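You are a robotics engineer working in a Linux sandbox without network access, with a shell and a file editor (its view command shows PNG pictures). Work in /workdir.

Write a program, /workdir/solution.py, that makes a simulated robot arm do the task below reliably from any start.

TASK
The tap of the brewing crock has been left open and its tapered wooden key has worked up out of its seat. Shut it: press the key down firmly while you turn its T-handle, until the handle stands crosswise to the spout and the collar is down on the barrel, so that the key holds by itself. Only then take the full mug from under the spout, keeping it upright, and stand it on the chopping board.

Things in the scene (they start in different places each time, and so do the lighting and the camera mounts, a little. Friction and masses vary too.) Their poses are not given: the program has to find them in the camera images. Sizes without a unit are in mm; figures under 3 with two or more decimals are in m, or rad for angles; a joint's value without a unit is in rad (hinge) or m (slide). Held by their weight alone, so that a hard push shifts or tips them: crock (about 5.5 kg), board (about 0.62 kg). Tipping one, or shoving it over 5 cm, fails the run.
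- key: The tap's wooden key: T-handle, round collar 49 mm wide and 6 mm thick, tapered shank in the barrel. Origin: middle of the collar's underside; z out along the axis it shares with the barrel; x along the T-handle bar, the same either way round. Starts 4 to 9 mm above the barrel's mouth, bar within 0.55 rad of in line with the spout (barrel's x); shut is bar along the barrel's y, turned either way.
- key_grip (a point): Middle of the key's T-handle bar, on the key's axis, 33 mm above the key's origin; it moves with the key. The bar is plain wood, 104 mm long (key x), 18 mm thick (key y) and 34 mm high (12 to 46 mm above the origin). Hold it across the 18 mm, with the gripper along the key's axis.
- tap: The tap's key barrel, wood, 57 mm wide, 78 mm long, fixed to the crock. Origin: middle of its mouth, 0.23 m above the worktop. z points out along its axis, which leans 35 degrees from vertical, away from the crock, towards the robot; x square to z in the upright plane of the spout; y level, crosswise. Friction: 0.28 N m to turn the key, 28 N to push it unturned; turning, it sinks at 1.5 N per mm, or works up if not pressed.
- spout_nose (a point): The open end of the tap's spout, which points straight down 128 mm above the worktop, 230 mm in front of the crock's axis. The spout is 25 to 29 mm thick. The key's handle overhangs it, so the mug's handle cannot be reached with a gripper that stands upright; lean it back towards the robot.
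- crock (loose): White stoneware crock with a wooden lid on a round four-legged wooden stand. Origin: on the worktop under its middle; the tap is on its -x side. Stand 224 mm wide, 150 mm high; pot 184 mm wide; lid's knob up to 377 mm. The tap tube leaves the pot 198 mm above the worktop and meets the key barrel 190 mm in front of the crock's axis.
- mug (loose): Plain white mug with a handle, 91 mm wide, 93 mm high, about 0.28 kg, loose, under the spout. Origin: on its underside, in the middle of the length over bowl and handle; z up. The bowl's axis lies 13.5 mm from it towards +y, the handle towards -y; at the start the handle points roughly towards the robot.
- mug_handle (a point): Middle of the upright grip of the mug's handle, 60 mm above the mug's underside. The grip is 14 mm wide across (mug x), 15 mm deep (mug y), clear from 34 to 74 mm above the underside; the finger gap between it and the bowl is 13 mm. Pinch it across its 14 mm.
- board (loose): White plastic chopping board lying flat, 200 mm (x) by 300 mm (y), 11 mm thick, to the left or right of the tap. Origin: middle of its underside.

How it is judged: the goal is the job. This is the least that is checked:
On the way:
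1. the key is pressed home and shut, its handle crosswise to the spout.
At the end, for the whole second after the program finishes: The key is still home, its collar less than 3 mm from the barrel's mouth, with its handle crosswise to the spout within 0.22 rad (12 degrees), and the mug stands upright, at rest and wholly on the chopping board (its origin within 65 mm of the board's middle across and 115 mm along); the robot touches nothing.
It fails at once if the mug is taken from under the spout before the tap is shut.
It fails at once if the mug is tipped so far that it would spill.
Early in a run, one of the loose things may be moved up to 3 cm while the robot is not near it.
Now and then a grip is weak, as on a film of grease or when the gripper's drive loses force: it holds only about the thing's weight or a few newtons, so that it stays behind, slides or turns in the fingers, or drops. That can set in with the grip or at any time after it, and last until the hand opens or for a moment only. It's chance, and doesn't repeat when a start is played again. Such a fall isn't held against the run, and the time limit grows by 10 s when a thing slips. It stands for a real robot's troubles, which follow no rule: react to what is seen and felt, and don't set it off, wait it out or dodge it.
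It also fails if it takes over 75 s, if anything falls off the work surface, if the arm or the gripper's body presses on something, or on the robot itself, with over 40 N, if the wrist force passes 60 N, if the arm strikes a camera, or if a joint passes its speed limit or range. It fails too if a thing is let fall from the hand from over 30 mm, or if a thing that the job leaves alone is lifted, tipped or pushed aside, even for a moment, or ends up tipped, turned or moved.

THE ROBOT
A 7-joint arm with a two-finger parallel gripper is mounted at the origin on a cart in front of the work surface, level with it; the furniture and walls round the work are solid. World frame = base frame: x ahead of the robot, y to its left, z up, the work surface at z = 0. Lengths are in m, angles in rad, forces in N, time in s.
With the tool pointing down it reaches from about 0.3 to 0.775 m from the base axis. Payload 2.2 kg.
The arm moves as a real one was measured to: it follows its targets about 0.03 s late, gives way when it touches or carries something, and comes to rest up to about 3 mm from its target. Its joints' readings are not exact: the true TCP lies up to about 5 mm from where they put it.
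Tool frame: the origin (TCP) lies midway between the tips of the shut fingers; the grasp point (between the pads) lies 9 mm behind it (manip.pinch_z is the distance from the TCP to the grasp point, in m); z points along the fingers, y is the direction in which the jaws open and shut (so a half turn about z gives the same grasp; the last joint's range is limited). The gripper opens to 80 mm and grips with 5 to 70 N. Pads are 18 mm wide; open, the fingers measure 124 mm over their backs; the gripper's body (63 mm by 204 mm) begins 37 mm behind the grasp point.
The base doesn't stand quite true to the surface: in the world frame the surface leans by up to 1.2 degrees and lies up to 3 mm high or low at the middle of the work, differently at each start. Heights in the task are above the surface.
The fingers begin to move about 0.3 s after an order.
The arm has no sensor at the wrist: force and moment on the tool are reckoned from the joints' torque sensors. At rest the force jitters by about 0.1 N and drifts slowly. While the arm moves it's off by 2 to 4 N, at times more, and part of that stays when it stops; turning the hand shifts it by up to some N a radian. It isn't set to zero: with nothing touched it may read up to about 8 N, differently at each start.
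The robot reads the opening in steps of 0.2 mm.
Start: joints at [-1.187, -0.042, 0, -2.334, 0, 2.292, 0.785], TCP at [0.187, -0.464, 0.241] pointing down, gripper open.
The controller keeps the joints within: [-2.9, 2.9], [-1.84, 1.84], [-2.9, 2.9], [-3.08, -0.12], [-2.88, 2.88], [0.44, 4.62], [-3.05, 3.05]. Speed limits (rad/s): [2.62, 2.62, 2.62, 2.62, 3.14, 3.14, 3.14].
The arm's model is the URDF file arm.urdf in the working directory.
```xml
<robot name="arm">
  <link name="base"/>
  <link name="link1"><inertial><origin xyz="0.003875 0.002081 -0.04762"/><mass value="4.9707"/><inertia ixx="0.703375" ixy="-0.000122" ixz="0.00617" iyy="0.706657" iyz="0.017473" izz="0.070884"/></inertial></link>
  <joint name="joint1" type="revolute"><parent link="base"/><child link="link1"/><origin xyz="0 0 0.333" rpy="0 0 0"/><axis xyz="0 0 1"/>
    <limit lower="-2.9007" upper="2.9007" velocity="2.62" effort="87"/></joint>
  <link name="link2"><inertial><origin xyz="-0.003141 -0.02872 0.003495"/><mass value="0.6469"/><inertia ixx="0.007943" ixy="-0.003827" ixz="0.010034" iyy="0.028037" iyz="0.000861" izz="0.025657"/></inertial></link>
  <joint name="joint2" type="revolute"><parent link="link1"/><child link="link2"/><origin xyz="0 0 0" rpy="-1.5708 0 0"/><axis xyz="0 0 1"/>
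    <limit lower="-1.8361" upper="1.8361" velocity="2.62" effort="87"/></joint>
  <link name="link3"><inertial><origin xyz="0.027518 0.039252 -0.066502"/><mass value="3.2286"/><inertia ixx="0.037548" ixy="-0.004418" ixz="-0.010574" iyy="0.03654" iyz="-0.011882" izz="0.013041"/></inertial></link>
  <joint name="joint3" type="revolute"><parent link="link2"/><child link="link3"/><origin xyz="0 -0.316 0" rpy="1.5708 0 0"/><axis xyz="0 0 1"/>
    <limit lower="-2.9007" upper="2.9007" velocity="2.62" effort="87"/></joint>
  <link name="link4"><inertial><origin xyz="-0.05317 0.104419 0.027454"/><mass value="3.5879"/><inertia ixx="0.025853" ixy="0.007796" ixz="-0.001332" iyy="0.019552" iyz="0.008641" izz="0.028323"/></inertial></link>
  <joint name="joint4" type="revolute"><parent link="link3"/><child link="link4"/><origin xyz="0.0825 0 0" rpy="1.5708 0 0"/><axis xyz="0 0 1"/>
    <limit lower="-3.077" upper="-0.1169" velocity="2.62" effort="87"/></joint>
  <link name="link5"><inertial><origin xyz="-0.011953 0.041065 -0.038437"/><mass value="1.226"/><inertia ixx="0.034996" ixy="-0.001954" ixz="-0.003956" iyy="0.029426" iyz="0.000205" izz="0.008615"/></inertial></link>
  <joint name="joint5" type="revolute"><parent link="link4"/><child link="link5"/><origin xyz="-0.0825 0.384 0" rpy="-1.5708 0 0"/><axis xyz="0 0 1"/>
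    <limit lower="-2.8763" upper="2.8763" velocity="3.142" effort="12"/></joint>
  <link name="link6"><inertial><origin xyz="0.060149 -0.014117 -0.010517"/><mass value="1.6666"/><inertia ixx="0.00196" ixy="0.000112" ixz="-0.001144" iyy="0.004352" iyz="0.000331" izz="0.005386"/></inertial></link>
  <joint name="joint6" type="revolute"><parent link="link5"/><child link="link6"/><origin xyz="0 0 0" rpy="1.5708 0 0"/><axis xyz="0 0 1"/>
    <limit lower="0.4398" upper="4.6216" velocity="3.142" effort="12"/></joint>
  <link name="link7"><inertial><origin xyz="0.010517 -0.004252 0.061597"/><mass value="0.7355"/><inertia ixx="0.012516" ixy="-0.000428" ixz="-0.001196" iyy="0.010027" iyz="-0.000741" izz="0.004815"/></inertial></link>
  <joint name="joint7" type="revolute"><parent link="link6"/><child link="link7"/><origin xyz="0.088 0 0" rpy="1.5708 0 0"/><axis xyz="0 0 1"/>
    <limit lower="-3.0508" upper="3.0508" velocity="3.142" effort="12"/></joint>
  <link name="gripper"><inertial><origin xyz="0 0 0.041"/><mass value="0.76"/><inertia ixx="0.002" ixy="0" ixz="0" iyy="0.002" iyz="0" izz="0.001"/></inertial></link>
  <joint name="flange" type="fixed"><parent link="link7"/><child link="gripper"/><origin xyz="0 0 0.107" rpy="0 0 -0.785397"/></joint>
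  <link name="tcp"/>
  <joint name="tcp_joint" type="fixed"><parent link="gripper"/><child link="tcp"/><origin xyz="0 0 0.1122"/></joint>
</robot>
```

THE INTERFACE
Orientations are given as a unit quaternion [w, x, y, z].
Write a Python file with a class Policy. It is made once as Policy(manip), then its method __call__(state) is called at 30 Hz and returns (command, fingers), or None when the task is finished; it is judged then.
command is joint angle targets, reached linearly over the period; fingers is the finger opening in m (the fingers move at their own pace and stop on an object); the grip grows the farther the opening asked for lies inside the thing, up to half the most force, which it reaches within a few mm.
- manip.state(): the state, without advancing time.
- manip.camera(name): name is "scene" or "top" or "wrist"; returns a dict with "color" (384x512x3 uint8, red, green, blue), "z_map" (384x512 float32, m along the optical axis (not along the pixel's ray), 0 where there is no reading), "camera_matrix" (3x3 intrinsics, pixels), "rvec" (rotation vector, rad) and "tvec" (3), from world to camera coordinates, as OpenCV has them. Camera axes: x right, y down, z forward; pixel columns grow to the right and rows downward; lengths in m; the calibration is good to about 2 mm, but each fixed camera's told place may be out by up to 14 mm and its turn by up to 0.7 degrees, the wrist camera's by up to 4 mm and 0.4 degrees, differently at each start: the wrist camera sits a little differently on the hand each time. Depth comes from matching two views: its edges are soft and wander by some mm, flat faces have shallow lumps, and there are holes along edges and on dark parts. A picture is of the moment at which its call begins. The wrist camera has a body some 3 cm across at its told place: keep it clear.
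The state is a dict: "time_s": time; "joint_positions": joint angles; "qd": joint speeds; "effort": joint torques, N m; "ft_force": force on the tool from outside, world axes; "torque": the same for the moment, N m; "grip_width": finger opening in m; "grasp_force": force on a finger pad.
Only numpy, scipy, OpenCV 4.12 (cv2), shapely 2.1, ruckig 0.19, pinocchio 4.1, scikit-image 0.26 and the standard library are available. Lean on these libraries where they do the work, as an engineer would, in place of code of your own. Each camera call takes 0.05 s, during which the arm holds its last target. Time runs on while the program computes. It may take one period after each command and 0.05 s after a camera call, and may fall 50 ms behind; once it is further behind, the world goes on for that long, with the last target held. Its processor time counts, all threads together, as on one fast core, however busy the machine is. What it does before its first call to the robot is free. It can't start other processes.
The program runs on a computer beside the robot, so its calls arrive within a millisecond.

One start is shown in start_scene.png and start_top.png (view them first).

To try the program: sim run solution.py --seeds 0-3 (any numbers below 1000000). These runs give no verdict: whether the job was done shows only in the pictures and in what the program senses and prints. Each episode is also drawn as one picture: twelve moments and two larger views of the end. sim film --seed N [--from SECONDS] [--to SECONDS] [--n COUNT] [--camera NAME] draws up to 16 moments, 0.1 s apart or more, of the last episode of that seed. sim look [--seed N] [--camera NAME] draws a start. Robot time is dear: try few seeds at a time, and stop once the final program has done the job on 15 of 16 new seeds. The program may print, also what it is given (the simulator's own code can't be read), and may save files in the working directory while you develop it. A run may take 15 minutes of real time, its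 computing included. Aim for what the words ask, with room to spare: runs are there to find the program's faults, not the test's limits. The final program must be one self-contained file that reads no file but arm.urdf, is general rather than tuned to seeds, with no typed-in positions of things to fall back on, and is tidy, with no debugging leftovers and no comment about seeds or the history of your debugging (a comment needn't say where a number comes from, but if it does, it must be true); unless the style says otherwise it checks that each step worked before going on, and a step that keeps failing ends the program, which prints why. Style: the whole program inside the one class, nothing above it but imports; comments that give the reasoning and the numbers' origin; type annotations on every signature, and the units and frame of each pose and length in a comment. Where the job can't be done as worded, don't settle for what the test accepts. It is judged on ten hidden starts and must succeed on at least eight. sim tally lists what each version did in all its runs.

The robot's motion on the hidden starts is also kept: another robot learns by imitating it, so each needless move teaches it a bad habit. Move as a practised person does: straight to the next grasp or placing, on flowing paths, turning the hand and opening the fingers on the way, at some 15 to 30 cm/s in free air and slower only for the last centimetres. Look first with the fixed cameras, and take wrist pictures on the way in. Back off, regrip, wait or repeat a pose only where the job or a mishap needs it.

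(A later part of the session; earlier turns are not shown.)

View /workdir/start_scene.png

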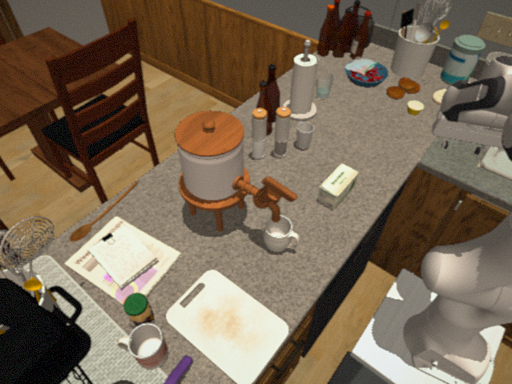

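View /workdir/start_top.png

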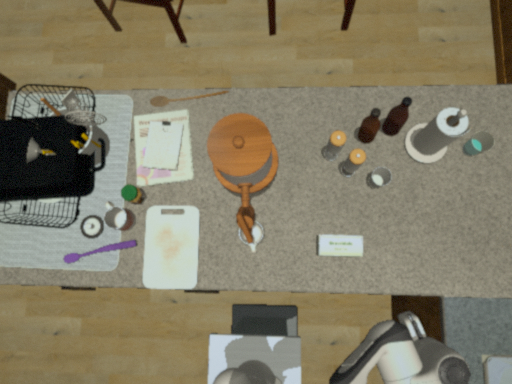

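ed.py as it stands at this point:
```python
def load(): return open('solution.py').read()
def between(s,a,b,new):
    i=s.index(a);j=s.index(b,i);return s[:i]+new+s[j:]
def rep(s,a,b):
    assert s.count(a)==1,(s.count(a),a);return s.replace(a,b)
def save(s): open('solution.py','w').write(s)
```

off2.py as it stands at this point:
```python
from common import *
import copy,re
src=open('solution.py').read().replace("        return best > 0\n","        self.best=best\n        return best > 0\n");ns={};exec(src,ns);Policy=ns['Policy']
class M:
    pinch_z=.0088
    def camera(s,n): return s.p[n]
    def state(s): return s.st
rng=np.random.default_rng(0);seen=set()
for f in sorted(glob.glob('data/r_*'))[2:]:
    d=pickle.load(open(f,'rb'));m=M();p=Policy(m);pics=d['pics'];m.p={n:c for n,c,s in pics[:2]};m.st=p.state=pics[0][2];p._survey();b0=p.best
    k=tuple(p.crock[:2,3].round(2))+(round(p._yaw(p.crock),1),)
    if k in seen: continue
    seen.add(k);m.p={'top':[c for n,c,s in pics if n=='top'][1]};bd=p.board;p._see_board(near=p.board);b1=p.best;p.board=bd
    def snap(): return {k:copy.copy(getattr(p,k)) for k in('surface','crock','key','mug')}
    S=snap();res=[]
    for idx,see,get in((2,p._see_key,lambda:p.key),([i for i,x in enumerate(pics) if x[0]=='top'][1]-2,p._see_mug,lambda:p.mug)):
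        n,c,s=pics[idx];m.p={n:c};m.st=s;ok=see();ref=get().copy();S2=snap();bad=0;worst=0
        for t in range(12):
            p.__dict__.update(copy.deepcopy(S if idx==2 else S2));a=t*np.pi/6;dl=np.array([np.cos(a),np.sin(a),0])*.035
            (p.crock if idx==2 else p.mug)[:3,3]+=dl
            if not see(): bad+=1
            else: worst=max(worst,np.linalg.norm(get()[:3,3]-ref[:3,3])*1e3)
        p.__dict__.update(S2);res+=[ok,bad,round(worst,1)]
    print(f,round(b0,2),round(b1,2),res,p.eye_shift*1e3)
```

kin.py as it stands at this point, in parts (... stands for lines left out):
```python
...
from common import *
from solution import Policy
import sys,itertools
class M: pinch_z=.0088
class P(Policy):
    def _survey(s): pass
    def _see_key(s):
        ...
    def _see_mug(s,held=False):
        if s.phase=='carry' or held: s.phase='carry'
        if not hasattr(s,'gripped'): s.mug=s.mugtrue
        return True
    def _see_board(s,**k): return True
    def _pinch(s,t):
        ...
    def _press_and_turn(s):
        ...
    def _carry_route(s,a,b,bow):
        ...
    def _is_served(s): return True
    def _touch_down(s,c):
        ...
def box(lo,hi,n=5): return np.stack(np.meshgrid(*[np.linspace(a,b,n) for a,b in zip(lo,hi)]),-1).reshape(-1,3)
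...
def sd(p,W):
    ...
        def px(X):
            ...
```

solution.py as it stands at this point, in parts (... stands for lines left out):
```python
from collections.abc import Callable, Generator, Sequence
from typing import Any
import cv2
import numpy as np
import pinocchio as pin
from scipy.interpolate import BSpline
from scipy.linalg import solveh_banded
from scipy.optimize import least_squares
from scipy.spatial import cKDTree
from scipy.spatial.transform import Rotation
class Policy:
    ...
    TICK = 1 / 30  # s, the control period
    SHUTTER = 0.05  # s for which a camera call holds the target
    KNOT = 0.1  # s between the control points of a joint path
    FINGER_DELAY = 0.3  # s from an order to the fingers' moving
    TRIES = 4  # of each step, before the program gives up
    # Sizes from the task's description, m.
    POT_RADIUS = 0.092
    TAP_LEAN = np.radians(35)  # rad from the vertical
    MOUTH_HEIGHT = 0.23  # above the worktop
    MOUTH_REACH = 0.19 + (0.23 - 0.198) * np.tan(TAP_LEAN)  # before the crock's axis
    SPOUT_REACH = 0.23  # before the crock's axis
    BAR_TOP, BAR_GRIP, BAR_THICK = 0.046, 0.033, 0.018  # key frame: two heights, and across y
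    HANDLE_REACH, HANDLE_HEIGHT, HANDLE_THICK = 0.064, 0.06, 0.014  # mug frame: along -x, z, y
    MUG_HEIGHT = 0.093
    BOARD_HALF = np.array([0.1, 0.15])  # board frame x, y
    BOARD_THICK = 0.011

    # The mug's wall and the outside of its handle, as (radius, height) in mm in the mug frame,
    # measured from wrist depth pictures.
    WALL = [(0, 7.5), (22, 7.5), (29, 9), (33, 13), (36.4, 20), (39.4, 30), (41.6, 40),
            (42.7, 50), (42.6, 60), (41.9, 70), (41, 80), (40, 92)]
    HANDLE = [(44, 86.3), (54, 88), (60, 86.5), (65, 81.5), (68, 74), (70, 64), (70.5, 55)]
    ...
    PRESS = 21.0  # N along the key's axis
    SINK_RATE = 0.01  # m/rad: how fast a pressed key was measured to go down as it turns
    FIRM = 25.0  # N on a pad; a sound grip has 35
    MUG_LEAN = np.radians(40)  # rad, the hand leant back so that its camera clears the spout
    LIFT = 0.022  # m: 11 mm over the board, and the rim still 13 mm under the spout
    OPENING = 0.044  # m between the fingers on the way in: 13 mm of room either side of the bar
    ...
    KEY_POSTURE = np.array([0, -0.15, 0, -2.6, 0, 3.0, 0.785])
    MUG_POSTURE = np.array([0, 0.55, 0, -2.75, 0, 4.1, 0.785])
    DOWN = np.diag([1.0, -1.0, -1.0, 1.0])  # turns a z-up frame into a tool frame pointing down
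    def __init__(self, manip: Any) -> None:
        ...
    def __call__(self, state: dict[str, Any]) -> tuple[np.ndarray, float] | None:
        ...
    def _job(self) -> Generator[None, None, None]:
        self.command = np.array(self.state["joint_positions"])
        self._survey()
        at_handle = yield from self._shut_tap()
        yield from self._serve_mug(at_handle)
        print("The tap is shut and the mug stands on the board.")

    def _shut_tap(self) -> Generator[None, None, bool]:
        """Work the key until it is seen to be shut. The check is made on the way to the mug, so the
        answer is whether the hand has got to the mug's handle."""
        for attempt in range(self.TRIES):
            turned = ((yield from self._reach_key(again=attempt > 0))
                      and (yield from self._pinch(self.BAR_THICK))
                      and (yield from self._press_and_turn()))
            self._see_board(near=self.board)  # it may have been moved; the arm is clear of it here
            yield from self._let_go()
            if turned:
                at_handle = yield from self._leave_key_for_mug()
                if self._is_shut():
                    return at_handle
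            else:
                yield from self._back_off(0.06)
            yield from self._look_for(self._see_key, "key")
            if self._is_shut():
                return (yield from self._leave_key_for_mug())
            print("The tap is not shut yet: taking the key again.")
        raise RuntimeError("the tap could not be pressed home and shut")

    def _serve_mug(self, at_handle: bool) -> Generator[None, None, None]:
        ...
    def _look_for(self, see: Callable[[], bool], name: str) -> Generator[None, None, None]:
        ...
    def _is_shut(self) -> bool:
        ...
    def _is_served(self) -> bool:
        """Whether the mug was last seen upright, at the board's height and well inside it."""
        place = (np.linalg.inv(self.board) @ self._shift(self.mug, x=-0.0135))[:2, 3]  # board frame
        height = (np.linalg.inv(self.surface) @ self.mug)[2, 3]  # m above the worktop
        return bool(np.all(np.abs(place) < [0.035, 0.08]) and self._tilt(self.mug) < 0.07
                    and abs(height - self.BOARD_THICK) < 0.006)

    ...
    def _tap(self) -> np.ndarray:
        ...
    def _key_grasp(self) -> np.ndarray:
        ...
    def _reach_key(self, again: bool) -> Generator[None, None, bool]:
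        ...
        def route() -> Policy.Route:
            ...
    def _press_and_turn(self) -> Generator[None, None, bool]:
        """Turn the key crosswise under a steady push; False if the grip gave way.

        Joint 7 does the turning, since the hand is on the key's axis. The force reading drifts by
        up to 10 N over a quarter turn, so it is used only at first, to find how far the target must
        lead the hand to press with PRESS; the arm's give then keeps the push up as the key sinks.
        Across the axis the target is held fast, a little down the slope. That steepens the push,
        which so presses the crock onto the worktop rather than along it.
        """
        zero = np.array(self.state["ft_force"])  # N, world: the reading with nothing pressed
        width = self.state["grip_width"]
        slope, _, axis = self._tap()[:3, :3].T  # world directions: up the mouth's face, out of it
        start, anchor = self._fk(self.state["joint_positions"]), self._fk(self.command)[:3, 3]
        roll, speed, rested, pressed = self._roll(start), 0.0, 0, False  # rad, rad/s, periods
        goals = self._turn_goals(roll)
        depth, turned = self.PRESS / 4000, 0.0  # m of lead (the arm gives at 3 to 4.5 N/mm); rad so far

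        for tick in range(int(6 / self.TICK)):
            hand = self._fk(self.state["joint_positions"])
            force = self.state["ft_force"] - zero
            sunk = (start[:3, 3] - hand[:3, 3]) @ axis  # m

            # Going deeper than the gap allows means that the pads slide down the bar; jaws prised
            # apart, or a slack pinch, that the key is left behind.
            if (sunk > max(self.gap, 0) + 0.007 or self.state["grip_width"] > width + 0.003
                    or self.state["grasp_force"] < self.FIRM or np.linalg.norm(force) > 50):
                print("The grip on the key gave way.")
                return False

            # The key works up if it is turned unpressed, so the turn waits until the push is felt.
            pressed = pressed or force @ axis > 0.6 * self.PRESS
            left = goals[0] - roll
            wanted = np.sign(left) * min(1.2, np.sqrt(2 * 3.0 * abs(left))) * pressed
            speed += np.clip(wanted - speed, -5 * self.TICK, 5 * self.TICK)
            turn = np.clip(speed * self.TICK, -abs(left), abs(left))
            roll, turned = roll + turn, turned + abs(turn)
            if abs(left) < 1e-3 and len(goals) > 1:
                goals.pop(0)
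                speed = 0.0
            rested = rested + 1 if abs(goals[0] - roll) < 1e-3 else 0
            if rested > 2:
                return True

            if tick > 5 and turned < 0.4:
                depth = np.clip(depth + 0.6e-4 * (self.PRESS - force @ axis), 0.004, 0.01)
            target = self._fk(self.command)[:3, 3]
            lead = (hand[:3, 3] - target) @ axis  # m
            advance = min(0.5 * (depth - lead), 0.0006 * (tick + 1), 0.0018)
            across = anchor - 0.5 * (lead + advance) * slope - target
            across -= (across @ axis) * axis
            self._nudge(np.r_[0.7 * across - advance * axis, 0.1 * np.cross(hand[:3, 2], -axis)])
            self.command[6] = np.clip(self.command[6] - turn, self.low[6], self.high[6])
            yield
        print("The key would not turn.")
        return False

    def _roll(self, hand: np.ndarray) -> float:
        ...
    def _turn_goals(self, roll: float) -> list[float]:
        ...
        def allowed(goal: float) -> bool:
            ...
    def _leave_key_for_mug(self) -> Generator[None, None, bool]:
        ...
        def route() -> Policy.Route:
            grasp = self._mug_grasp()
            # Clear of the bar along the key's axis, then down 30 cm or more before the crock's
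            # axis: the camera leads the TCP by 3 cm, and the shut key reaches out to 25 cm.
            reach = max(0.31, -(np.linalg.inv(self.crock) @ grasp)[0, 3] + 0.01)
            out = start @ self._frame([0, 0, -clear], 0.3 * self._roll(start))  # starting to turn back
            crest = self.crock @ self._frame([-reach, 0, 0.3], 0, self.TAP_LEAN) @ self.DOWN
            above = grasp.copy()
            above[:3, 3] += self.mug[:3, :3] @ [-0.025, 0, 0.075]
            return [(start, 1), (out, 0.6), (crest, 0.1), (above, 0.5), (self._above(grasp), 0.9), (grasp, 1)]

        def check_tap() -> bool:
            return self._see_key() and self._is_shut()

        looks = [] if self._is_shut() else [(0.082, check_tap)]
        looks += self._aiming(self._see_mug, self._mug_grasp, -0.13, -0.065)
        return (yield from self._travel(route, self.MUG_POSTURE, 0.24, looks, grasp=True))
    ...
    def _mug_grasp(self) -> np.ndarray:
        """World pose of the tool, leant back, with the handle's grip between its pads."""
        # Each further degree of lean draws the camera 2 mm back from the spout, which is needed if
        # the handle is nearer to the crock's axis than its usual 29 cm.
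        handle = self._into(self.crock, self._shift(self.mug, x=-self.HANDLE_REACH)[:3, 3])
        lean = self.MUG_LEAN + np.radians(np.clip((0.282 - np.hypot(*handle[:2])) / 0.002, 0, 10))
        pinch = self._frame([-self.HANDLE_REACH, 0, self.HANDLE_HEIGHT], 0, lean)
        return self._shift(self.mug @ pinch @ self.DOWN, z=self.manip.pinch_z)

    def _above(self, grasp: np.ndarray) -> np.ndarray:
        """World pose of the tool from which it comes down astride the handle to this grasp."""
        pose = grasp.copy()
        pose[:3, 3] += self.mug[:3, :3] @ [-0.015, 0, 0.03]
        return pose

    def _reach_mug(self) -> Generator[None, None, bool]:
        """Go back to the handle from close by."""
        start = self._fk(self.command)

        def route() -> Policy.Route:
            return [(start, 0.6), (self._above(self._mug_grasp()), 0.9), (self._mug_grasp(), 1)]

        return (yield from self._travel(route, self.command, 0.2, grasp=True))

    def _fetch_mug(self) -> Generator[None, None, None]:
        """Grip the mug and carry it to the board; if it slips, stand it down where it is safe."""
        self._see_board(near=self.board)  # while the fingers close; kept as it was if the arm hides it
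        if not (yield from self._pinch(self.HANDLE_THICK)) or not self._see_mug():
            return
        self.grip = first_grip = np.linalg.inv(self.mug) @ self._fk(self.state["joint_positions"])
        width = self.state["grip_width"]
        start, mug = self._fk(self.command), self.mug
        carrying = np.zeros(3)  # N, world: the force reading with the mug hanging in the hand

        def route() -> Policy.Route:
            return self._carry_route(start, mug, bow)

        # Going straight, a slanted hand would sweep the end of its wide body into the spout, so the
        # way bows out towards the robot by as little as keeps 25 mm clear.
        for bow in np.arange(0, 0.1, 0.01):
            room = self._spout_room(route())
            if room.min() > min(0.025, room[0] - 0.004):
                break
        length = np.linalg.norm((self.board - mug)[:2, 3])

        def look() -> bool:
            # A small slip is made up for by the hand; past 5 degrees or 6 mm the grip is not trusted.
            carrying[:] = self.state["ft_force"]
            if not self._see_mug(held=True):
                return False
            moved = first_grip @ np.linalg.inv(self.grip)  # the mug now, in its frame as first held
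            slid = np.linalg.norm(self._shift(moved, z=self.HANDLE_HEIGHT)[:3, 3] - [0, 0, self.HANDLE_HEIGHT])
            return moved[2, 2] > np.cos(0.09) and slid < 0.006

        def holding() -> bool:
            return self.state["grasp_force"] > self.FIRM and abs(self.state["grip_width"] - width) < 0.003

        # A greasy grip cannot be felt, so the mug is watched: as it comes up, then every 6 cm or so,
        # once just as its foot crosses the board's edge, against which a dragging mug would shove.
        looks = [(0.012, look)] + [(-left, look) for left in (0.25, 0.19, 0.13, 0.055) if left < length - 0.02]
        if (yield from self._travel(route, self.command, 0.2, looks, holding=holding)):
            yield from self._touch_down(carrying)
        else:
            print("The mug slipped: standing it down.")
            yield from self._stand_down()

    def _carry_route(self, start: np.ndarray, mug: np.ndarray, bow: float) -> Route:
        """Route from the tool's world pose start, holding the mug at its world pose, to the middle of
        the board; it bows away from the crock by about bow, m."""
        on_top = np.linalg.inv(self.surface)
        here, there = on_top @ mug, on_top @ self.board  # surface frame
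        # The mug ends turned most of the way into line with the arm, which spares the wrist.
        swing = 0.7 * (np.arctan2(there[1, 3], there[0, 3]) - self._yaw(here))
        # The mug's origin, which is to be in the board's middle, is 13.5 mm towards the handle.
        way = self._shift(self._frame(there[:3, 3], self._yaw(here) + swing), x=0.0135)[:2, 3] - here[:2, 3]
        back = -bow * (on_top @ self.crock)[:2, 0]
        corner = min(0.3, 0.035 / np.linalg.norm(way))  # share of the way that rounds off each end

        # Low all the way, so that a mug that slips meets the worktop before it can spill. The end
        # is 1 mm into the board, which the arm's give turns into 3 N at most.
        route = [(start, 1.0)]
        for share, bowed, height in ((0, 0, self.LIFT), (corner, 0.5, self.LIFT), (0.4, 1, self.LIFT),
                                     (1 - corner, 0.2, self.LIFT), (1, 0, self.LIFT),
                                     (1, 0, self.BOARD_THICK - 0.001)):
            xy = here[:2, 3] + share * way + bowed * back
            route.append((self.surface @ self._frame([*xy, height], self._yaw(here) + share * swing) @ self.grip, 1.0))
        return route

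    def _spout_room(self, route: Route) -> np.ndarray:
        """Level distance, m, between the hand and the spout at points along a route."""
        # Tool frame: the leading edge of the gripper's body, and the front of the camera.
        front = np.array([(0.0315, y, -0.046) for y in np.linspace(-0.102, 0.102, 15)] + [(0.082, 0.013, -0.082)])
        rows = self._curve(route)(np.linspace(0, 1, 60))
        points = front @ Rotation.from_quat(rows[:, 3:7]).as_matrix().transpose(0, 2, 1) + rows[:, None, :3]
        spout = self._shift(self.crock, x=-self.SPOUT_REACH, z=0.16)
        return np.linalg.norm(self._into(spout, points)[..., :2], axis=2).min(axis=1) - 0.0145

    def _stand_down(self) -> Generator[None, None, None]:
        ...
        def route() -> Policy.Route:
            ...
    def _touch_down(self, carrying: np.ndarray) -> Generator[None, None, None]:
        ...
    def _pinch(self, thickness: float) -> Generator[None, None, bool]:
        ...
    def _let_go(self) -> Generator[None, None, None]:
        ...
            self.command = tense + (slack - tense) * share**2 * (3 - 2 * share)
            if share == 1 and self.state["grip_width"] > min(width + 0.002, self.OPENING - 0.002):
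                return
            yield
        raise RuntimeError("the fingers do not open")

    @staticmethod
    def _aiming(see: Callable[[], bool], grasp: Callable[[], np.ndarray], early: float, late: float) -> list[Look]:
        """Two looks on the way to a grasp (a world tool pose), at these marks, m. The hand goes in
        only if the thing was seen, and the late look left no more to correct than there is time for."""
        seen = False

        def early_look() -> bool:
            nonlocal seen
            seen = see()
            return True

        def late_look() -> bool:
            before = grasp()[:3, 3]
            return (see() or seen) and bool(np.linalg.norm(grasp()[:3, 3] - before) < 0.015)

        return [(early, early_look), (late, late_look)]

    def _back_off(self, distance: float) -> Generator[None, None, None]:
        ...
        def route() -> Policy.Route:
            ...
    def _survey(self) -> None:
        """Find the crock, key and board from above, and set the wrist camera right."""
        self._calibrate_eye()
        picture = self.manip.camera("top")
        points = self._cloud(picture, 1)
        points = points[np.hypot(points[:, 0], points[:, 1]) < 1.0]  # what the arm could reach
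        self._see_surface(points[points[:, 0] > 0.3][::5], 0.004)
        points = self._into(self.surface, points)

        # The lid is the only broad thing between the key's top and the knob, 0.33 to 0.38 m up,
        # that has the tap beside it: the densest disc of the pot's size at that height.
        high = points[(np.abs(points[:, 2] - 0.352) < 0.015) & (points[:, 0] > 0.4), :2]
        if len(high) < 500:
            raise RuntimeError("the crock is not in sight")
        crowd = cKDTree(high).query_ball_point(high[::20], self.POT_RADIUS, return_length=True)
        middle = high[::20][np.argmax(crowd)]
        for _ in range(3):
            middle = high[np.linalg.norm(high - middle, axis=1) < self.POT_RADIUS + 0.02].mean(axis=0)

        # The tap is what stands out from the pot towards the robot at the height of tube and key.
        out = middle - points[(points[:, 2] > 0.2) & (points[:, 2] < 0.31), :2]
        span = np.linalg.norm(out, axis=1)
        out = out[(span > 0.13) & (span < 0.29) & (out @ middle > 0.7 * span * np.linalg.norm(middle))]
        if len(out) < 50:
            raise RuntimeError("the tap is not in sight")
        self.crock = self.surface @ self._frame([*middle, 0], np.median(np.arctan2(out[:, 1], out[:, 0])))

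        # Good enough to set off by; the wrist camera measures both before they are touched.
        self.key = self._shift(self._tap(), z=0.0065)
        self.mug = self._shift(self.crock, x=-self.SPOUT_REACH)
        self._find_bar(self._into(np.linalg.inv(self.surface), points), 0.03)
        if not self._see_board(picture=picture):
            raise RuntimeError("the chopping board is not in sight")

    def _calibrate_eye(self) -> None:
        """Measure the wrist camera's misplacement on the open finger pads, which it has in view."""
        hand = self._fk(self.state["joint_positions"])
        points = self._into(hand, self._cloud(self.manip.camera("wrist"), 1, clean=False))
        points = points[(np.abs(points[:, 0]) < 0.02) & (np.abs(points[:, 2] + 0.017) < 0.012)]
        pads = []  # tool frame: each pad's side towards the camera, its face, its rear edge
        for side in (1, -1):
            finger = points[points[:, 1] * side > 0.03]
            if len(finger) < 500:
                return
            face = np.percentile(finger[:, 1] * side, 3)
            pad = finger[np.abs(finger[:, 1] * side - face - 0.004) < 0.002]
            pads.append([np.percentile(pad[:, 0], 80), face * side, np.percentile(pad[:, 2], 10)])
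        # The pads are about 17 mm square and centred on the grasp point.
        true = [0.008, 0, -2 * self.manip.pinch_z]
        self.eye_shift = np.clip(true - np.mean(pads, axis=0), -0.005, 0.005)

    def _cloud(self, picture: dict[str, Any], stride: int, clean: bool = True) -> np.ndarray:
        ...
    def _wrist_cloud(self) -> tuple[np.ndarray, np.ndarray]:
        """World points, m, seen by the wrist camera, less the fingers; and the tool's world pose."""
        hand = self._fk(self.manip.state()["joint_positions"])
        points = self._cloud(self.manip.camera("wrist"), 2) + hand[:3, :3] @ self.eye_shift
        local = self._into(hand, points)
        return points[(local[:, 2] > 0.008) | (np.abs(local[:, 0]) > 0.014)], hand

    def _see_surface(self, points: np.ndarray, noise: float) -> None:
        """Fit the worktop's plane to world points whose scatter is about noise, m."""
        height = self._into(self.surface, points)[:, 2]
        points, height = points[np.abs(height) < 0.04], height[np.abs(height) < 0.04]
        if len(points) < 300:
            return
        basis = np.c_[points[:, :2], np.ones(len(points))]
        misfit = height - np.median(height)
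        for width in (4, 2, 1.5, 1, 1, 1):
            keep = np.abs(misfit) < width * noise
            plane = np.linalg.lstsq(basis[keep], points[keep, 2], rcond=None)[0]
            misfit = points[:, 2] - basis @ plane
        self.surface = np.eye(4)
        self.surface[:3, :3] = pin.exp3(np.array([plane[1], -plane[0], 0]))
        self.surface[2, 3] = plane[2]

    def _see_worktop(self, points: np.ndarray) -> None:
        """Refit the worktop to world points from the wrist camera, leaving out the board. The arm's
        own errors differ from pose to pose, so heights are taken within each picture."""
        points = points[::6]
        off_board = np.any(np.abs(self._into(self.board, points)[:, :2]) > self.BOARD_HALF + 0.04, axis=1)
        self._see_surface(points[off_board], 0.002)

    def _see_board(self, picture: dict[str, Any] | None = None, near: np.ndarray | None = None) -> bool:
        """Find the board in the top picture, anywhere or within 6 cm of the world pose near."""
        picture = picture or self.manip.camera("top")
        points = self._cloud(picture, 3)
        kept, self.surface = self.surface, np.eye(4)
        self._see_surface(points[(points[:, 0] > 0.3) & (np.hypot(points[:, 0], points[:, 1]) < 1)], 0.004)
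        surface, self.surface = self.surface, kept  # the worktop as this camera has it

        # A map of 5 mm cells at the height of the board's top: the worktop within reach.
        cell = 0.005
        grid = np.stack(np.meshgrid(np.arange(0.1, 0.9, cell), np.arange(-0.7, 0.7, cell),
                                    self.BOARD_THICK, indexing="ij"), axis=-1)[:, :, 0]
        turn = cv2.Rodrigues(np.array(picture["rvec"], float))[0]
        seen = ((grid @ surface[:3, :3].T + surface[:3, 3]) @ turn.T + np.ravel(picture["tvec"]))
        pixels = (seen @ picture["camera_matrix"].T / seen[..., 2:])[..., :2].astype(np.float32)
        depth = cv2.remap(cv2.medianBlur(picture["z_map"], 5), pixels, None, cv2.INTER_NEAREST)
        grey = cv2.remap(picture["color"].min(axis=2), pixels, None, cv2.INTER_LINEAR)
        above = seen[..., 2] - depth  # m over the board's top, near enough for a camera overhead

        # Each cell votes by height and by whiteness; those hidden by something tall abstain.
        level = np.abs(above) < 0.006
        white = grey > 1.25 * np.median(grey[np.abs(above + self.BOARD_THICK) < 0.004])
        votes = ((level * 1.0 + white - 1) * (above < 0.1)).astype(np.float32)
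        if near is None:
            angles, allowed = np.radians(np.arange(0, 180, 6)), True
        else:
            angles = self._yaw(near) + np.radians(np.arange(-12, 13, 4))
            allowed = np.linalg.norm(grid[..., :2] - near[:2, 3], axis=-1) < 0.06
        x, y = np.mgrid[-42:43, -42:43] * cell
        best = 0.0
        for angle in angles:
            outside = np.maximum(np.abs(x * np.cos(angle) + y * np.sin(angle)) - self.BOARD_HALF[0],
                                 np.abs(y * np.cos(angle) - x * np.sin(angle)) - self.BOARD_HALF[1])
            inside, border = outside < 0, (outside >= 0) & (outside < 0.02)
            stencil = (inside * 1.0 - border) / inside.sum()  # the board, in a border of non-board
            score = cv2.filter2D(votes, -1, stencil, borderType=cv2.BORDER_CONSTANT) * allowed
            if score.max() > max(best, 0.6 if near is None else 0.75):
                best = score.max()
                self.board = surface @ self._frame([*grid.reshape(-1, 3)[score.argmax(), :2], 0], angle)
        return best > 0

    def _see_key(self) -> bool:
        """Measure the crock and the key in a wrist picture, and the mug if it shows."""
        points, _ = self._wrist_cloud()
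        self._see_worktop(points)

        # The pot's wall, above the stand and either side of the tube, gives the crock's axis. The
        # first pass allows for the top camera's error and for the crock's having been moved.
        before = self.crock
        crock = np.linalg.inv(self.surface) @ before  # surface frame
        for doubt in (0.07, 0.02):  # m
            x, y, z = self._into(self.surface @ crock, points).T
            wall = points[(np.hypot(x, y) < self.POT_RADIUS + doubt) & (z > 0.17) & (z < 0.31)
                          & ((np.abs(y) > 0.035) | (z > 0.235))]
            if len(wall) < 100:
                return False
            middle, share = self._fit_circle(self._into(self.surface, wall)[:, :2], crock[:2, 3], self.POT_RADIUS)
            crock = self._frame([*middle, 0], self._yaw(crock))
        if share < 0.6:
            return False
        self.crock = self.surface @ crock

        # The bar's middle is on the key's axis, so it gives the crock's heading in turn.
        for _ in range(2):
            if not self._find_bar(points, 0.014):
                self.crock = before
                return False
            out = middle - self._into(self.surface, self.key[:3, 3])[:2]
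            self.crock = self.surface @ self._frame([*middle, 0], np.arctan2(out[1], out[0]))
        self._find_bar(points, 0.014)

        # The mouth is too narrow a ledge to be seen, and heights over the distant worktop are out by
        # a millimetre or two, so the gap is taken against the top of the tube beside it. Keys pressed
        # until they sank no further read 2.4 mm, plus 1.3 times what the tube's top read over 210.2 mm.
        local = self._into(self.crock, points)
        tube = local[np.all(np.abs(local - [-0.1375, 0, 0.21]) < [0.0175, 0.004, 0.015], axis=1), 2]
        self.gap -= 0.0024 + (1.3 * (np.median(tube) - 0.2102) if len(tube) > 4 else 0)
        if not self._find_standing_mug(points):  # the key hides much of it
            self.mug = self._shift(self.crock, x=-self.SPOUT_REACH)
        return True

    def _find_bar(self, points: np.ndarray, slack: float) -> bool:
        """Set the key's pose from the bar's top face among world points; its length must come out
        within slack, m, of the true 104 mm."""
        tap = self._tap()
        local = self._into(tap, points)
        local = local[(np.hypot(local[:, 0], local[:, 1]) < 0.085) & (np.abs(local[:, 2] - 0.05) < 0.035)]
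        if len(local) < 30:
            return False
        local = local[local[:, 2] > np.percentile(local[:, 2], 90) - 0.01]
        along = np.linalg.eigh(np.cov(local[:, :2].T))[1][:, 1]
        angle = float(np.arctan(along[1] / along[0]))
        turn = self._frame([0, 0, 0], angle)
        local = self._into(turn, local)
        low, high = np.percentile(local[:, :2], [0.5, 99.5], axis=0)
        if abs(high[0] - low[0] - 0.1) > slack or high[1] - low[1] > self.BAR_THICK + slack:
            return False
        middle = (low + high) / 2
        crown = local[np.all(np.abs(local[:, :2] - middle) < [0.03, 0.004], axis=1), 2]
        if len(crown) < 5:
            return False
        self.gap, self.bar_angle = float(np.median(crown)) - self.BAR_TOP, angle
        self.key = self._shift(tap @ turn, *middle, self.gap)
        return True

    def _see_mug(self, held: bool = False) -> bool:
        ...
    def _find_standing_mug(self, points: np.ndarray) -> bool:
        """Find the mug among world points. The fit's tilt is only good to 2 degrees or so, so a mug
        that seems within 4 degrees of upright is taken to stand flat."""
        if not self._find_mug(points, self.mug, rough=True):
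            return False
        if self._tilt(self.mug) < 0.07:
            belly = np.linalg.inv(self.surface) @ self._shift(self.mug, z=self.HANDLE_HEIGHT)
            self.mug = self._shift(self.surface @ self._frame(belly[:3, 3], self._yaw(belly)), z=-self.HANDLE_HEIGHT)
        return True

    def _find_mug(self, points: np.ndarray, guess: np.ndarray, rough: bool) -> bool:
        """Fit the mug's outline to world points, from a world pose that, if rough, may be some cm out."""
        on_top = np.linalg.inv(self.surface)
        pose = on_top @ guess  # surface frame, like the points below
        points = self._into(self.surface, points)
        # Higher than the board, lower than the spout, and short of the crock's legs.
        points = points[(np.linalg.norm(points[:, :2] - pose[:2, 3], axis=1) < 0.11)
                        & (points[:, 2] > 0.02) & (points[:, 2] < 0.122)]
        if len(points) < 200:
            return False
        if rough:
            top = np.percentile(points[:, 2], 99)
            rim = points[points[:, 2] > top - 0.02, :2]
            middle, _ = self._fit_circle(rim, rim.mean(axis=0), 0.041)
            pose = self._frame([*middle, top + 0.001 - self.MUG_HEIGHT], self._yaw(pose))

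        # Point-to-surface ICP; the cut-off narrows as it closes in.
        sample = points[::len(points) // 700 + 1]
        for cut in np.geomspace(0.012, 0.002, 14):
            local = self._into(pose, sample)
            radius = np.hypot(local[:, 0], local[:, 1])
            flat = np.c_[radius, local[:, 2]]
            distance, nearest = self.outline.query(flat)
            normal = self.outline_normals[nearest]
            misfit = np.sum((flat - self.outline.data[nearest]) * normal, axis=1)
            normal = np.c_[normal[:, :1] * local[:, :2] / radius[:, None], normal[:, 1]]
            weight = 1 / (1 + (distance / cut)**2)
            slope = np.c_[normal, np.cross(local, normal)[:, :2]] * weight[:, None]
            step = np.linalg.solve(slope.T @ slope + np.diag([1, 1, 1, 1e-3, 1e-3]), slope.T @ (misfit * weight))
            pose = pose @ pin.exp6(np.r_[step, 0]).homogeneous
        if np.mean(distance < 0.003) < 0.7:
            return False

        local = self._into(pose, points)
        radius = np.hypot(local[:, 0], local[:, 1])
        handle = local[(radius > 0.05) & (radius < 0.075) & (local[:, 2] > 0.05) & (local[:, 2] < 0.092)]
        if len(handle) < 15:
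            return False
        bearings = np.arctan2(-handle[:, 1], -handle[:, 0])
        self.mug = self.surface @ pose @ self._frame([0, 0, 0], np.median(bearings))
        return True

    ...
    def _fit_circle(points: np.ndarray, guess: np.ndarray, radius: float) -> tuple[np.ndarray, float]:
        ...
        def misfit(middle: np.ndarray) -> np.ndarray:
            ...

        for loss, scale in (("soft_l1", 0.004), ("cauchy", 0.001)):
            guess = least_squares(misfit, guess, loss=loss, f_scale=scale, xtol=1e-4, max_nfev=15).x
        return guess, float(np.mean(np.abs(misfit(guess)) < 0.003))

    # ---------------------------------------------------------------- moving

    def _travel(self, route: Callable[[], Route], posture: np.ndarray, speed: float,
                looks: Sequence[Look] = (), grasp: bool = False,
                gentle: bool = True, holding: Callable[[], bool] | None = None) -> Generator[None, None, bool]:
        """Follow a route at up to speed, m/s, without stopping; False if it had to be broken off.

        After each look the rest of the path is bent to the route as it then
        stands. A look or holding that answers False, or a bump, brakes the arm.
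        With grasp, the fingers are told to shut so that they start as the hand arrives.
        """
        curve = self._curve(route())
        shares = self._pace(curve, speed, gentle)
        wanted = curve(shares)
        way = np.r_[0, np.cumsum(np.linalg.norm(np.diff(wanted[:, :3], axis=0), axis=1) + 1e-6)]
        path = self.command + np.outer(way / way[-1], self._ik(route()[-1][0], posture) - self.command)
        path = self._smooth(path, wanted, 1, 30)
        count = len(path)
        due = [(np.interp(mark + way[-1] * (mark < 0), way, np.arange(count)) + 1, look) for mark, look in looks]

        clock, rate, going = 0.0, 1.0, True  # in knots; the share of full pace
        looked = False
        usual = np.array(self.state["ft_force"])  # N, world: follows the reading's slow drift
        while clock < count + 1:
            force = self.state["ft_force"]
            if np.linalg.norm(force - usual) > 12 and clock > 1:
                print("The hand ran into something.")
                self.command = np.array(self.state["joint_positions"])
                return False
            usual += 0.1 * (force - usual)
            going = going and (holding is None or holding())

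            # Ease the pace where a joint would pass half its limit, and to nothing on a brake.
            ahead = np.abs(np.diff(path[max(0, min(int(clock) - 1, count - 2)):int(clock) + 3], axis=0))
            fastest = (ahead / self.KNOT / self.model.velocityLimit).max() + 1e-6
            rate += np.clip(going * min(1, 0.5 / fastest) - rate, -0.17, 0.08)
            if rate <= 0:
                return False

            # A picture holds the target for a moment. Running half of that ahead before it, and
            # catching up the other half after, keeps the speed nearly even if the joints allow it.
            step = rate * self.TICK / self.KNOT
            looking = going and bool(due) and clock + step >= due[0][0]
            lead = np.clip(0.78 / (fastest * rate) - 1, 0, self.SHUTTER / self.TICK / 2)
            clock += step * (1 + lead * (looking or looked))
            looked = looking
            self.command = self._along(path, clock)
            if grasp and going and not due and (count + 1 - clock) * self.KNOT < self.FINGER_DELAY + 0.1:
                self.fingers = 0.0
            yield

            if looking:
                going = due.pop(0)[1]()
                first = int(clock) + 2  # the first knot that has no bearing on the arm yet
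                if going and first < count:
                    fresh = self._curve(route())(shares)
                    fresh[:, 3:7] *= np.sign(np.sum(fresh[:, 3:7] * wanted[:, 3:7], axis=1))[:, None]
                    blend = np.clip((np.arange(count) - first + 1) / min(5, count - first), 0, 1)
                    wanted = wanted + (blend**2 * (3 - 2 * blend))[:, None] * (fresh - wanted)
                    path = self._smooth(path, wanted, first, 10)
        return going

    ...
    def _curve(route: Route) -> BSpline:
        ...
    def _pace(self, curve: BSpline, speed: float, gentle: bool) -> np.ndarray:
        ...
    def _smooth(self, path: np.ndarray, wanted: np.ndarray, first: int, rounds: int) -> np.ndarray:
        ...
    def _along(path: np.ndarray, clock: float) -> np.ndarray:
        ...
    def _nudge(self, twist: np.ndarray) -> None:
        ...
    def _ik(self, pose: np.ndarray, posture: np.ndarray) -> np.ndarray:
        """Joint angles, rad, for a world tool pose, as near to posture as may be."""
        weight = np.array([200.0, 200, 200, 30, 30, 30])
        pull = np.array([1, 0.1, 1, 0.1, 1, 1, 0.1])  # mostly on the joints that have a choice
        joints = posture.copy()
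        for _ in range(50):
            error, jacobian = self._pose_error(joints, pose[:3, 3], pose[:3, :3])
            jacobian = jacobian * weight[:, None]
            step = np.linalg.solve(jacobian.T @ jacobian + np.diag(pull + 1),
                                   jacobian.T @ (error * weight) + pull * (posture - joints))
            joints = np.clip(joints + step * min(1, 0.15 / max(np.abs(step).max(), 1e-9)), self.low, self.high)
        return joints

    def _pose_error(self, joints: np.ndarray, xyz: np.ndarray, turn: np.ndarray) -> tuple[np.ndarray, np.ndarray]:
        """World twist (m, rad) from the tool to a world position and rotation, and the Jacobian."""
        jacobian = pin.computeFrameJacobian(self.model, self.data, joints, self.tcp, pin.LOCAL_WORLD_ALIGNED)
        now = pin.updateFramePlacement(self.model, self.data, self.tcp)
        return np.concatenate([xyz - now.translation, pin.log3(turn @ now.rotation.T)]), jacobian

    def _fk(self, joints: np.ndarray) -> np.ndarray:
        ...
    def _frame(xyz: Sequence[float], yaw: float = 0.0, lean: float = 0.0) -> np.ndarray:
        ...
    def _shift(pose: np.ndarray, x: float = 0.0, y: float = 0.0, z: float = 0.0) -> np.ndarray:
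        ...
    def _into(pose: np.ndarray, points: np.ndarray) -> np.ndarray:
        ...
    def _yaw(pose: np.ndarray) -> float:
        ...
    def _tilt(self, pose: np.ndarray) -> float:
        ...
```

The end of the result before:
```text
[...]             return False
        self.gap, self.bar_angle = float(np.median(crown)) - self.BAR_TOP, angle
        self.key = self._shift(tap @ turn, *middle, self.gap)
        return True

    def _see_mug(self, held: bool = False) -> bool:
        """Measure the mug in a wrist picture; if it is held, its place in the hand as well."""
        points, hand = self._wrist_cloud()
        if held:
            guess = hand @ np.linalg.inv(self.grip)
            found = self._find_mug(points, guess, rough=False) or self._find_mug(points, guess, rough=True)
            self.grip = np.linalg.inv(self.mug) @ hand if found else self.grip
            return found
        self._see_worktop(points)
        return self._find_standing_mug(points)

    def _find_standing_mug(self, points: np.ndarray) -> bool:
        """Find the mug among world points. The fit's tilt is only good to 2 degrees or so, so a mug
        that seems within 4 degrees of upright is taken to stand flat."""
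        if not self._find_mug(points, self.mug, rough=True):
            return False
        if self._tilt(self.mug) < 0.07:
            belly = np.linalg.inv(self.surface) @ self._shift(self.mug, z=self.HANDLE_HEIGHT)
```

```bash
cd /workdir; cat > e6.py <<'E'
from ed import *
s=load()
s=between(s,"        # The pot's wall, above the stand","        if share < 0.6",'''        # The pot's wall, above the stand and either side of the tube, gives the crock's axis. The
        # first pass allows for the top camera's error and for the crock's having been moved, and so
        # must stay below the key.
        before = self.crock
        crock = np.linalg.inv(self.surface) @ before  # surface frame
        for doubt, ceiling in ((0.07, 0.225), (0.02, 0.31)):  # m
            x, y, z = self._into(self.surface @ crock, points).T
            wall = points[(np.hypot(x, y) < self.POT_RADIUS + doubt) & (z > 0.17) & (z < ceiling)
                          & ((np.abs(y) > 0.035) | (z > 0.235))]
            if len(wall) < 50:
                return False
            wall = self._into(self.surface, wall)[:, :2]
            middle, share = self._fit_circle(wall, crock[:2, 3], self.POT_RADIUS)
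            crock = self._frame([*middle, 0], self._yaw(crock))
''')
# plane fit as a plain function
s=between(s,"    def _see_surface(","    def _see_worktop",'''    def _fit_surface(self, points: np.ndarray, guess: np.ndarray, noise: float) -> np.ndarray:
        """World pose of the surface frame, from world points that scatter about it by noise, m, and
        a guess at it, which stands if too little of the worktop is in view."""
        height = self._into(guess, points)[:, 2]
        points, height = points[np.abs(height) < 0.04], height[np.abs(height) < 0.04]
        if len(points) < 300:
            return guess
        basis = np.c_[points[:, :2], np.ones(len(points))]
        misfit = height - np.median(height)
        for width in (4, 2, 1.5, 1, 1, 1):  # narrowing, so that flat things on the worktop drop out
            keep = np.abs(misfit) < width * noise
            plane = np.linalg.lstsq(basis[keep], points[keep, 2], rcond=None)[0]
            misfit = points[:, 2] - basis @ plane
        surface = self._frame([0, 0, plane[2]])
        surface[:3, :3] = pin.exp3(np.array([plane[1], -plane[0], 0]))
        return surface

    def _top_view(self, picture: dict[str, Any]) -> tuple[np.ndarray, np.ndarray]:
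        """World points, m, of a top picture, from the arm's nearest reach out to 1 m; and the world
        pose of the surface frame as that camera has it."""
        points = self._cloud(picture, 1)
        points = points[(points[:, 0] > 0.3) & (np.hypot(points[:, 0], points[:, 1]) < 1.0)]
        return points, self._fit_surface(points[::7], np.eye(4), 0.004)

''')
s=rep(s,'''        off_board = np.any(np.abs(self._into(self.board, points)[:, :2]) > self.BOARD_HALF + 0.04, axis=1)
        self._see_surface(points[off_board], 0.002)''','''        place = self._into(self.board, points)[:, :2]  # board frame
        off_board = np.any(np.abs(place) > self.BOARD_HALF + 0.04, axis=1)
        self.surface = self._fit_surface(points[off_board], self.surface, 0.002)''')
s=between(s,"        picture = picture or self.manip","        # A map of 5 mm",'''        _, surface = self._top_view(picture)

''')
s=rep(s,"picture: dict[str, Any] | None = None, near","picture: dict[str, Any], near")
s=rep(s,"self._see_board(picture=picture)","self._see_board(picture)")
s=rep(s,"            self._see_board(near=self.board)  # it may have been moved; the arm is clear of it here\n","            # The board may have been moved since the survey, and here the arm does not hide it.\n            self._see_board(self.manip.camera(\"top\"), near=self.board)\n")
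s=rep(s,"        self._see_board(near=self.board)  # while the fingers close; kept as it was if the arm hides it\n","        # A last look at the board while the fingers close; if the arm hides it, the earlier stands.\n        self._see_board(self.manip.camera(\"top\"), near=self.board)\n")
s=between(s,"        points = self._cloud(picture, 1)\n        points = points[np.hypot(points[:, 0], points[:, 1]) < 1.0]  # what","        if len(high) < 500",'''        world, self.surface = self._top_view(picture)
        points = self._into(self.surface, world)  # surface frame

        # The lid's top measures 0.35 m above the worktop. Other things reach that height, so take
        # the fullest disc of the pot's size there.
        high = points[np.abs(points[:, 2] - 0.352) < 0.015, :2]
''')
s=rep(s,"self._find_bar(self._into(np.linalg.inv(self.surface), points), 0.03)","self._find_bar(world, 0.03)")
s=rep(s,"self.key = self._shift(self._tap(), z=0.0065)","self.key = self._shift(self._tap(), z=0.0065)  # the middle of the 4 to 9 mm it starts at")
s=rep(s,"= 0.064, 0.06, 0.014","= 0.065, 0.06, 0.014")
s=rep(s,"    MUG_HEIGHT = 0.093\n","    MUG_HEIGHT = 0.093\n    MUG_ORIGIN = 0.0135  # from the bowl's axis towards the handle: the point put mid-board\n")
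s=rep(s,"        place = (np.linalg.inv(self.board) @ self._shift(self.mug, x=-0.0135))[:2, 3]  # board frame\n        height = (np.linalg.inv(self.surface) @ self.mug)[2, 3]  # m above the worktop\n",
"        origin = self._shift(self.mug, x=-self.MUG_ORIGIN)[:3, 3]\n        place = self._into(self.board, origin)[:2]  # board frame\n        height = self._into(self.surface, origin)[2]  # m above the worktop\n        # The 65 and 115 mm allowed, less the 3 cm by which the top camera may misplace the board.\n")
s=rep(s,"[0.035, 0.08]","[0.035, 0.085]")
s=between(s,"        # The mug's origin, which is to be","        back = -bow",'''        end = self._shift(self._frame(there[:3, 3], self._yaw(here) + swing), x=self.MUG_ORIGIN)
        way = end[:2, 3] - here[:2, 3]
''')
s=rep(s,"turns into 3 N at most.","turns into a few N.")
s=rep(s,"            route.append((self.surface @ self._frame([*xy, height], self._yaw(here) + share * swing) @ self.grip, 1.0))","            carried = self._frame([*xy, height], self._yaw(here) + share * swing)\n            route.append((self.surface @ carried @ self.grip, 1.0))")
s=between(s,"            # Clear of the bar along the key's axis","        def check_tap",'''            # Out along the key's axis until the camera takes in key and pot, then down 31 cm or more
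            # before the crock's axis: the camera leads the TCP by 2 cm, the shut key reaches 25 cm.
            reach = max(0.31, 0.01 - self._into(self.crock, grasp[:3, 3])[0])  # m
            out = start @ self._frame([0, 0, -clear], 0.3 * self._roll(start))  # starting to turn back
            crest = self.crock @ self._frame([-reach, 0, 0.3], 0, self.TAP_LEAN) @ self.DOWN
            return [(start, 1), (out, 0.6), (crest, 0.1), (self._over_handle(0.025, 0.075), 0.5),
                    (self._over_handle(0.015, 0.03), 0.9), (grasp, 1)]

''')
s=between(s,"    def _above(","    def _reach_mug",'''    def _over_handle(self, back: float, up: float) -> np.ndarray:
        """World pose of the tool this far (m, mug frame) behind and above its grasp on the handle."""
        pose = self._mug_grasp()
        pose[:3, 3] += self.mug[:3, :3] @ [-back, 0, up]
        return pose

''')
s=rep(s,"(self._above(self._mug_grasp()), 0.9)","(self._over_handle(0.015, 0.03), 0.9)")
s=rep(s,"than its usual 29 cm.","than 28 cm.")
s=rep(s,"            slid = np.linalg.norm(self._shift(moved, z=self.HANDLE_HEIGHT)[:3, 3] - [0, 0, self.HANDLE_HEIGHT])\n            return moved[2, 2] > np.cos(0.09) and slid < 0.006",
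"            belly = np.array([0, 0, self.HANDLE_HEIGHT])  # mug frame\n            slid = np.linalg.norm(self._into(moved, belly) - belly)  # m\n            return moved[2, 2] > np.cos(0.09) and slid < 0.006")
s=rep(s,"A greasy grip cannot be felt","A greasy grip may not be felt")
s=rep(s,"        looks = [(0.012, look)] + [(-left, look) for left in (0.25, 0.19, 0.13, 0.055) if left < length - 0.02]","        looks = [(0.012, look)]\n        looks += [(-left, look) for left in (0.25, 0.19, 0.13, 0.055) if left < length - 0.02]")
s=rep(s,"length = np.linalg.norm((self.board - mug)[:2, 3])","length = np.linalg.norm((self.board - mug)[:2, 3])  # m")
s=rep(s,"        front = np.array([(0.0315, y, -0.046) for y in np.linspace(-0.102, 0.102, 15)] + [(0.082, 0.013, -0.082)])","        edge = [(0.0315, y, -0.046) for y in np.linspace(-0.102, 0.102, 15)]\n        front = np.array(edge + [(0.082, 0.013, -0.082)])")
s=rep(s,"# Tool frame: the leading edge","# m, tool frame: the leading edge")
s=rep(s,".min(axis=1) - 0.0145",".min(axis=1) - 0.029 / 2")
s=rep(s,"    def _aiming(see: Callable[[], bool], grasp: Callable[[], np.ndarray], early: float, late: float) -> list[Look]:","    def _aiming(see: Callable[[], bool], grasp: Callable[[], np.ndarray],\n                early: float, late: float) -> list[Look]:")
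s=rep(s,"            self.mug = self._shift(self.surface @ self._frame(belly[:3, 3], self._yaw(belly)), z=-self.HANDLE_HEIGHT)","            upright = self.surface @ self._frame(belly[:3, 3], self._yaw(belly))\n            self.mug = self._shift(upright, z=-self.HANDLE_HEIGHT)")
s=rep(s,"z=self.HANDLE_HEIGHT)\n            upright","z=self.HANDLE_HEIGHT)  # surface frame\n            upright")
s=rep(s,"            step = np.linalg.solve(slope.T @ slope + np.diag([1, 1, 1, 1e-3, 1e-3]), slope.T @ (misfit * weight))","            damping = np.diag([1, 1, 1, 1e-3, 1e-3])\n            step = np.linalg.solve(slope.T @ slope + damping, slope.T @ (misfit * weight))")
s=rep(s,"        local = self._into(pose, points)\n        radius = np.hypot(local[:, 0], local[:, 1])\n        handle","        # The outline is the same all round; the heading comes from what stands out beyond the wall.\n        local = self._into(pose, points)\n        radius = np.hypot(local[:, 0], local[:, 1])\n        handle")
s=between(s,"    def _travel(","        curve = self._curve(route())",'''    def _travel(self, route: Callable[[], Route], posture: np.ndarray, speed: float,
                looks: Sequence[Look] = (), grasp: bool = False, gentle: bool = True,
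                holding: Callable[[], bool] | None = None) -> Generator[None, None, bool]:
        """Follow a route at up to speed, m/s, without stopping; False if it had to be broken off.

        The arm ends near posture (joint angles, rad), creeping the last centimetres if gentle. After
        each look the rest of the path is bent to the route as it then stands. A look or holding that
        answers False brakes the arm; a bump stops it dead. With grasp, the fingers are told to shut
        so that they start as the hand arrives.
        """
''')
s=rep(s,"        due = [(np.interp(mark + way[-1] * (mark < 0), way, np.arange(count)) + 1, look) for mark, look in looks]","        due = [(np.interp(mark + way[-1] * (mark < 0), way, np.arange(count)) + 1, look)\n               for mark, look in looks]")
s=rep(s,"> 12 and clock > 1:","> 12 and clock > 1:  # N: thrice the error while moving")
s=rep(s,"    def _pose_error(self, joints: np.ndarray, xyz: np.ndarray, turn: np.ndarray) -> tuple","    def _pose_error(self, joints: np.ndarray, xyz: np.ndarray,\n                    turn: np.ndarray) -> tuple")
s=rep(s,"            joints = np.clip(joints + step * min(1, 0.15 / max(np.abs(step).max(), 1e-9)), self.low, self.high)","            step *= min(1, 0.15 / max(np.abs(step).max(), 1e-9))\n            joints = np.clip(joints + step, self.low, self.high)")
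s=rep(s,"        # The pads are about 17 mm square and centred on the grasp point.\n","        # Where those belong: the pads are 18 mm wide, a millimetre of it rounded off in the depth\n        # picture, and reach as far behind the grasp point as the TCP lies before it.\n")
s=rep(s,"            if score.max() > max(best, 0.6 if near is None else 0.75):","            # A board in full view scores about 1; a second look must be good to overrule the first.\n            if score.max() > max(best, 0.6 if near is None else 0.75):")
s=rep(s,"        best = 0.0\n","        best = 0.0\n")
s=rep(s,"        local = self._into(tap, points)\n        local = local[(np.hypot(local[:, 0], local[:, 1]) < 0.085)","        local = self._into(tap, points)  # tap frame: nothing but the bar is this far out on the axis\n        local = local[(np.hypot(local[:, 0], local[:, 1]) < 0.085)")
s=rep(s,"within slack, m, of the true 104 mm.","within slack, m, of 0.1 m, which is what shows of its 104 mm between the rounded ends.")
s=rep(s,"            # Going deeper than the gap allows means that the pads slide down the bar; jaws prised\n            # apart, or a slack pinch, that the key is left behind.","            # Going deeper than the gap allows means that the pads slide down the bar; jaws prised\n            # apart, or a slack pinch, that the key is left behind. 50 N is short of the wrist's 60.")
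s=rep(s,"            left = goals[0] - roll\n","            left = goals[0] - roll  # rad, to be turned at up to 1.2 rad/s with eased ends\n")
s=rep(s,"            if tick > 5 and turned < 0.4:\n","            if tick > 5 and turned < 0.4:  # once the push has built up, and before the drift has\n")
s=rep(s,"            advance = min(0.5 * (depth - lead), 0.0006 * (tick + 1), 0.0018)","            advance = min(0.5 * (depth - lead), 0.0006 * (tick + 1), 0.0018)  # m in this period")
save(s)
E
python e6.py; awk 'length>110{print FILENAME":"NR": "length}' solution.py
sed -i "s/p._see_board(near=p.board)/p._see_board(m.p['top'],near=p.board)/" off2.py;  OMP_NUM_THREADS=1 python off2.py; sed -i 's/def _see_board(s,\*\*k)/def _see_board(s,*a,**k)/; s/class M: pinch_z=.0088/class M:\n    pinch_z=.0088\n    def camera(s,n): return 0/' kin.py; OMP_NUM_THREADS=1 python kin.py 2 150 | grep -v "The tap is"
```

```text
data/r_4887970451.pkl 1.1 1.11 [True, 4, np.float64(0.0), True, 0, np.float64(0.0)] [-2.0317 -1.8394 -0.9572]
data/r_4887970454.pkl 1.15 1.17 [True, 3, np.float64(0.0), True, 0, np.float64(0.0)] [ 0.0738 -1.0686  2.3168]
data/r_4887973867.pkl 1.09 0.0 [True, 1, np.float64(0.0), True, 0, np.float64(0.0)] [ 0.323  -0.8329 -2.8926]
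data/r_4887976632.pkl 1.07 1.11 [True, 7, np.float64(0.0), True, 0, np.float64(0.0)] [ 3.743  -1.0521 -0.0262]
data/r_4902393357.pkl 1.06 1.1 [True, 3, np.float64(0.0), True, 0, np.float64(0.0)] [ 0.1915 -2.0579  3.6741]
data/r_4903952915.pkl 1.11 0.96 [True, 7, np.float64(0.0), True, 0, np.float64(0.0)] [0.5302 0.4302 1.493 ]
data/r_5098607438.pkl 1.14 1.12 [True, 3, np.float64(0.0), True, 0, np.float64(0.0)] [1.7487 0.8187 1.0577]
data/r_5098666380.pkl 1.03 0.87 [True, 7, np.float64(0.0), True, 0, np.float64(0.0)] [ 0.6511 -2.3597  1.7737]
data/r_5111825854.pkl 1.09 1.08 [True, 3, np.float64(0.0), True, 0, np.float64(0.0)] [ 3.2152  1.5507 -1.3784]
data/r_5113609976.pkl 1.04 0.0 [True, 0, np.float64(0.0), True, 0, np.float64(0.0)] [ 4.143  -1.4807 -1.2184]
data/r_5222449827.pkl 1.05 0.0 [True, 4, np.float64(0.0), True, 0, np.float64(0.0)] [-0.9811 -0.6655  3.0047]
data/r_5238485966.pkl 1.09 0.0 [True, 5, np.float64(0.0), True, 0, np.float64(0.0)] [ 0.6046 -2.6347  2.4537]
data/r_5255821828.pkl 0.97 1.02 [True, 3, np.float64(0.0), True, 0, np.float64(0.0)] [ 2.1201 -1.7743  1.3521]
data/r_5271735223.pkl 0.98 0.83 [True, 4, np.float64(0.0), True, 0, np.float64(0.0)] [-0.7955  2.523   3.3516]
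t vmax lim body fing cam wz wr perr oerr tilt turn travel
[  9.53   0.49   0.07  22.21  11.48  15.27 128.62 192.31   0.     0.01   0.05   1.02  12.64   0.  ]
[ 10.43   0.6    0.13  24.2   11.57  30.38 165.29 235.92   0.01   0.01   0.07   1.3   15.87   0.  ]
[ 11.97   0.61   0.35  24.23  11.69  42.78 173.86 296.3    0.01   0.01   0.14   2.12  24.74   0.06]
[[-34. -32. -31.  96. 101. 109. 293. 304. 384.]
 [-12.  -7.  -1.  41.  52.  63. 260. 271. 336.]
 [ 15.  23.  29.   7.  15.  35. 185. 216. 258.]
 [ 44.  53.  65.   0.   4.  22.  63.  97. 147.]
 [ 24.  51.  86.   0.   2.  13.  11.  41.  82.]
 [ 10.  38.  89.   0.   0.   6.   0.   8.  42.]]
```

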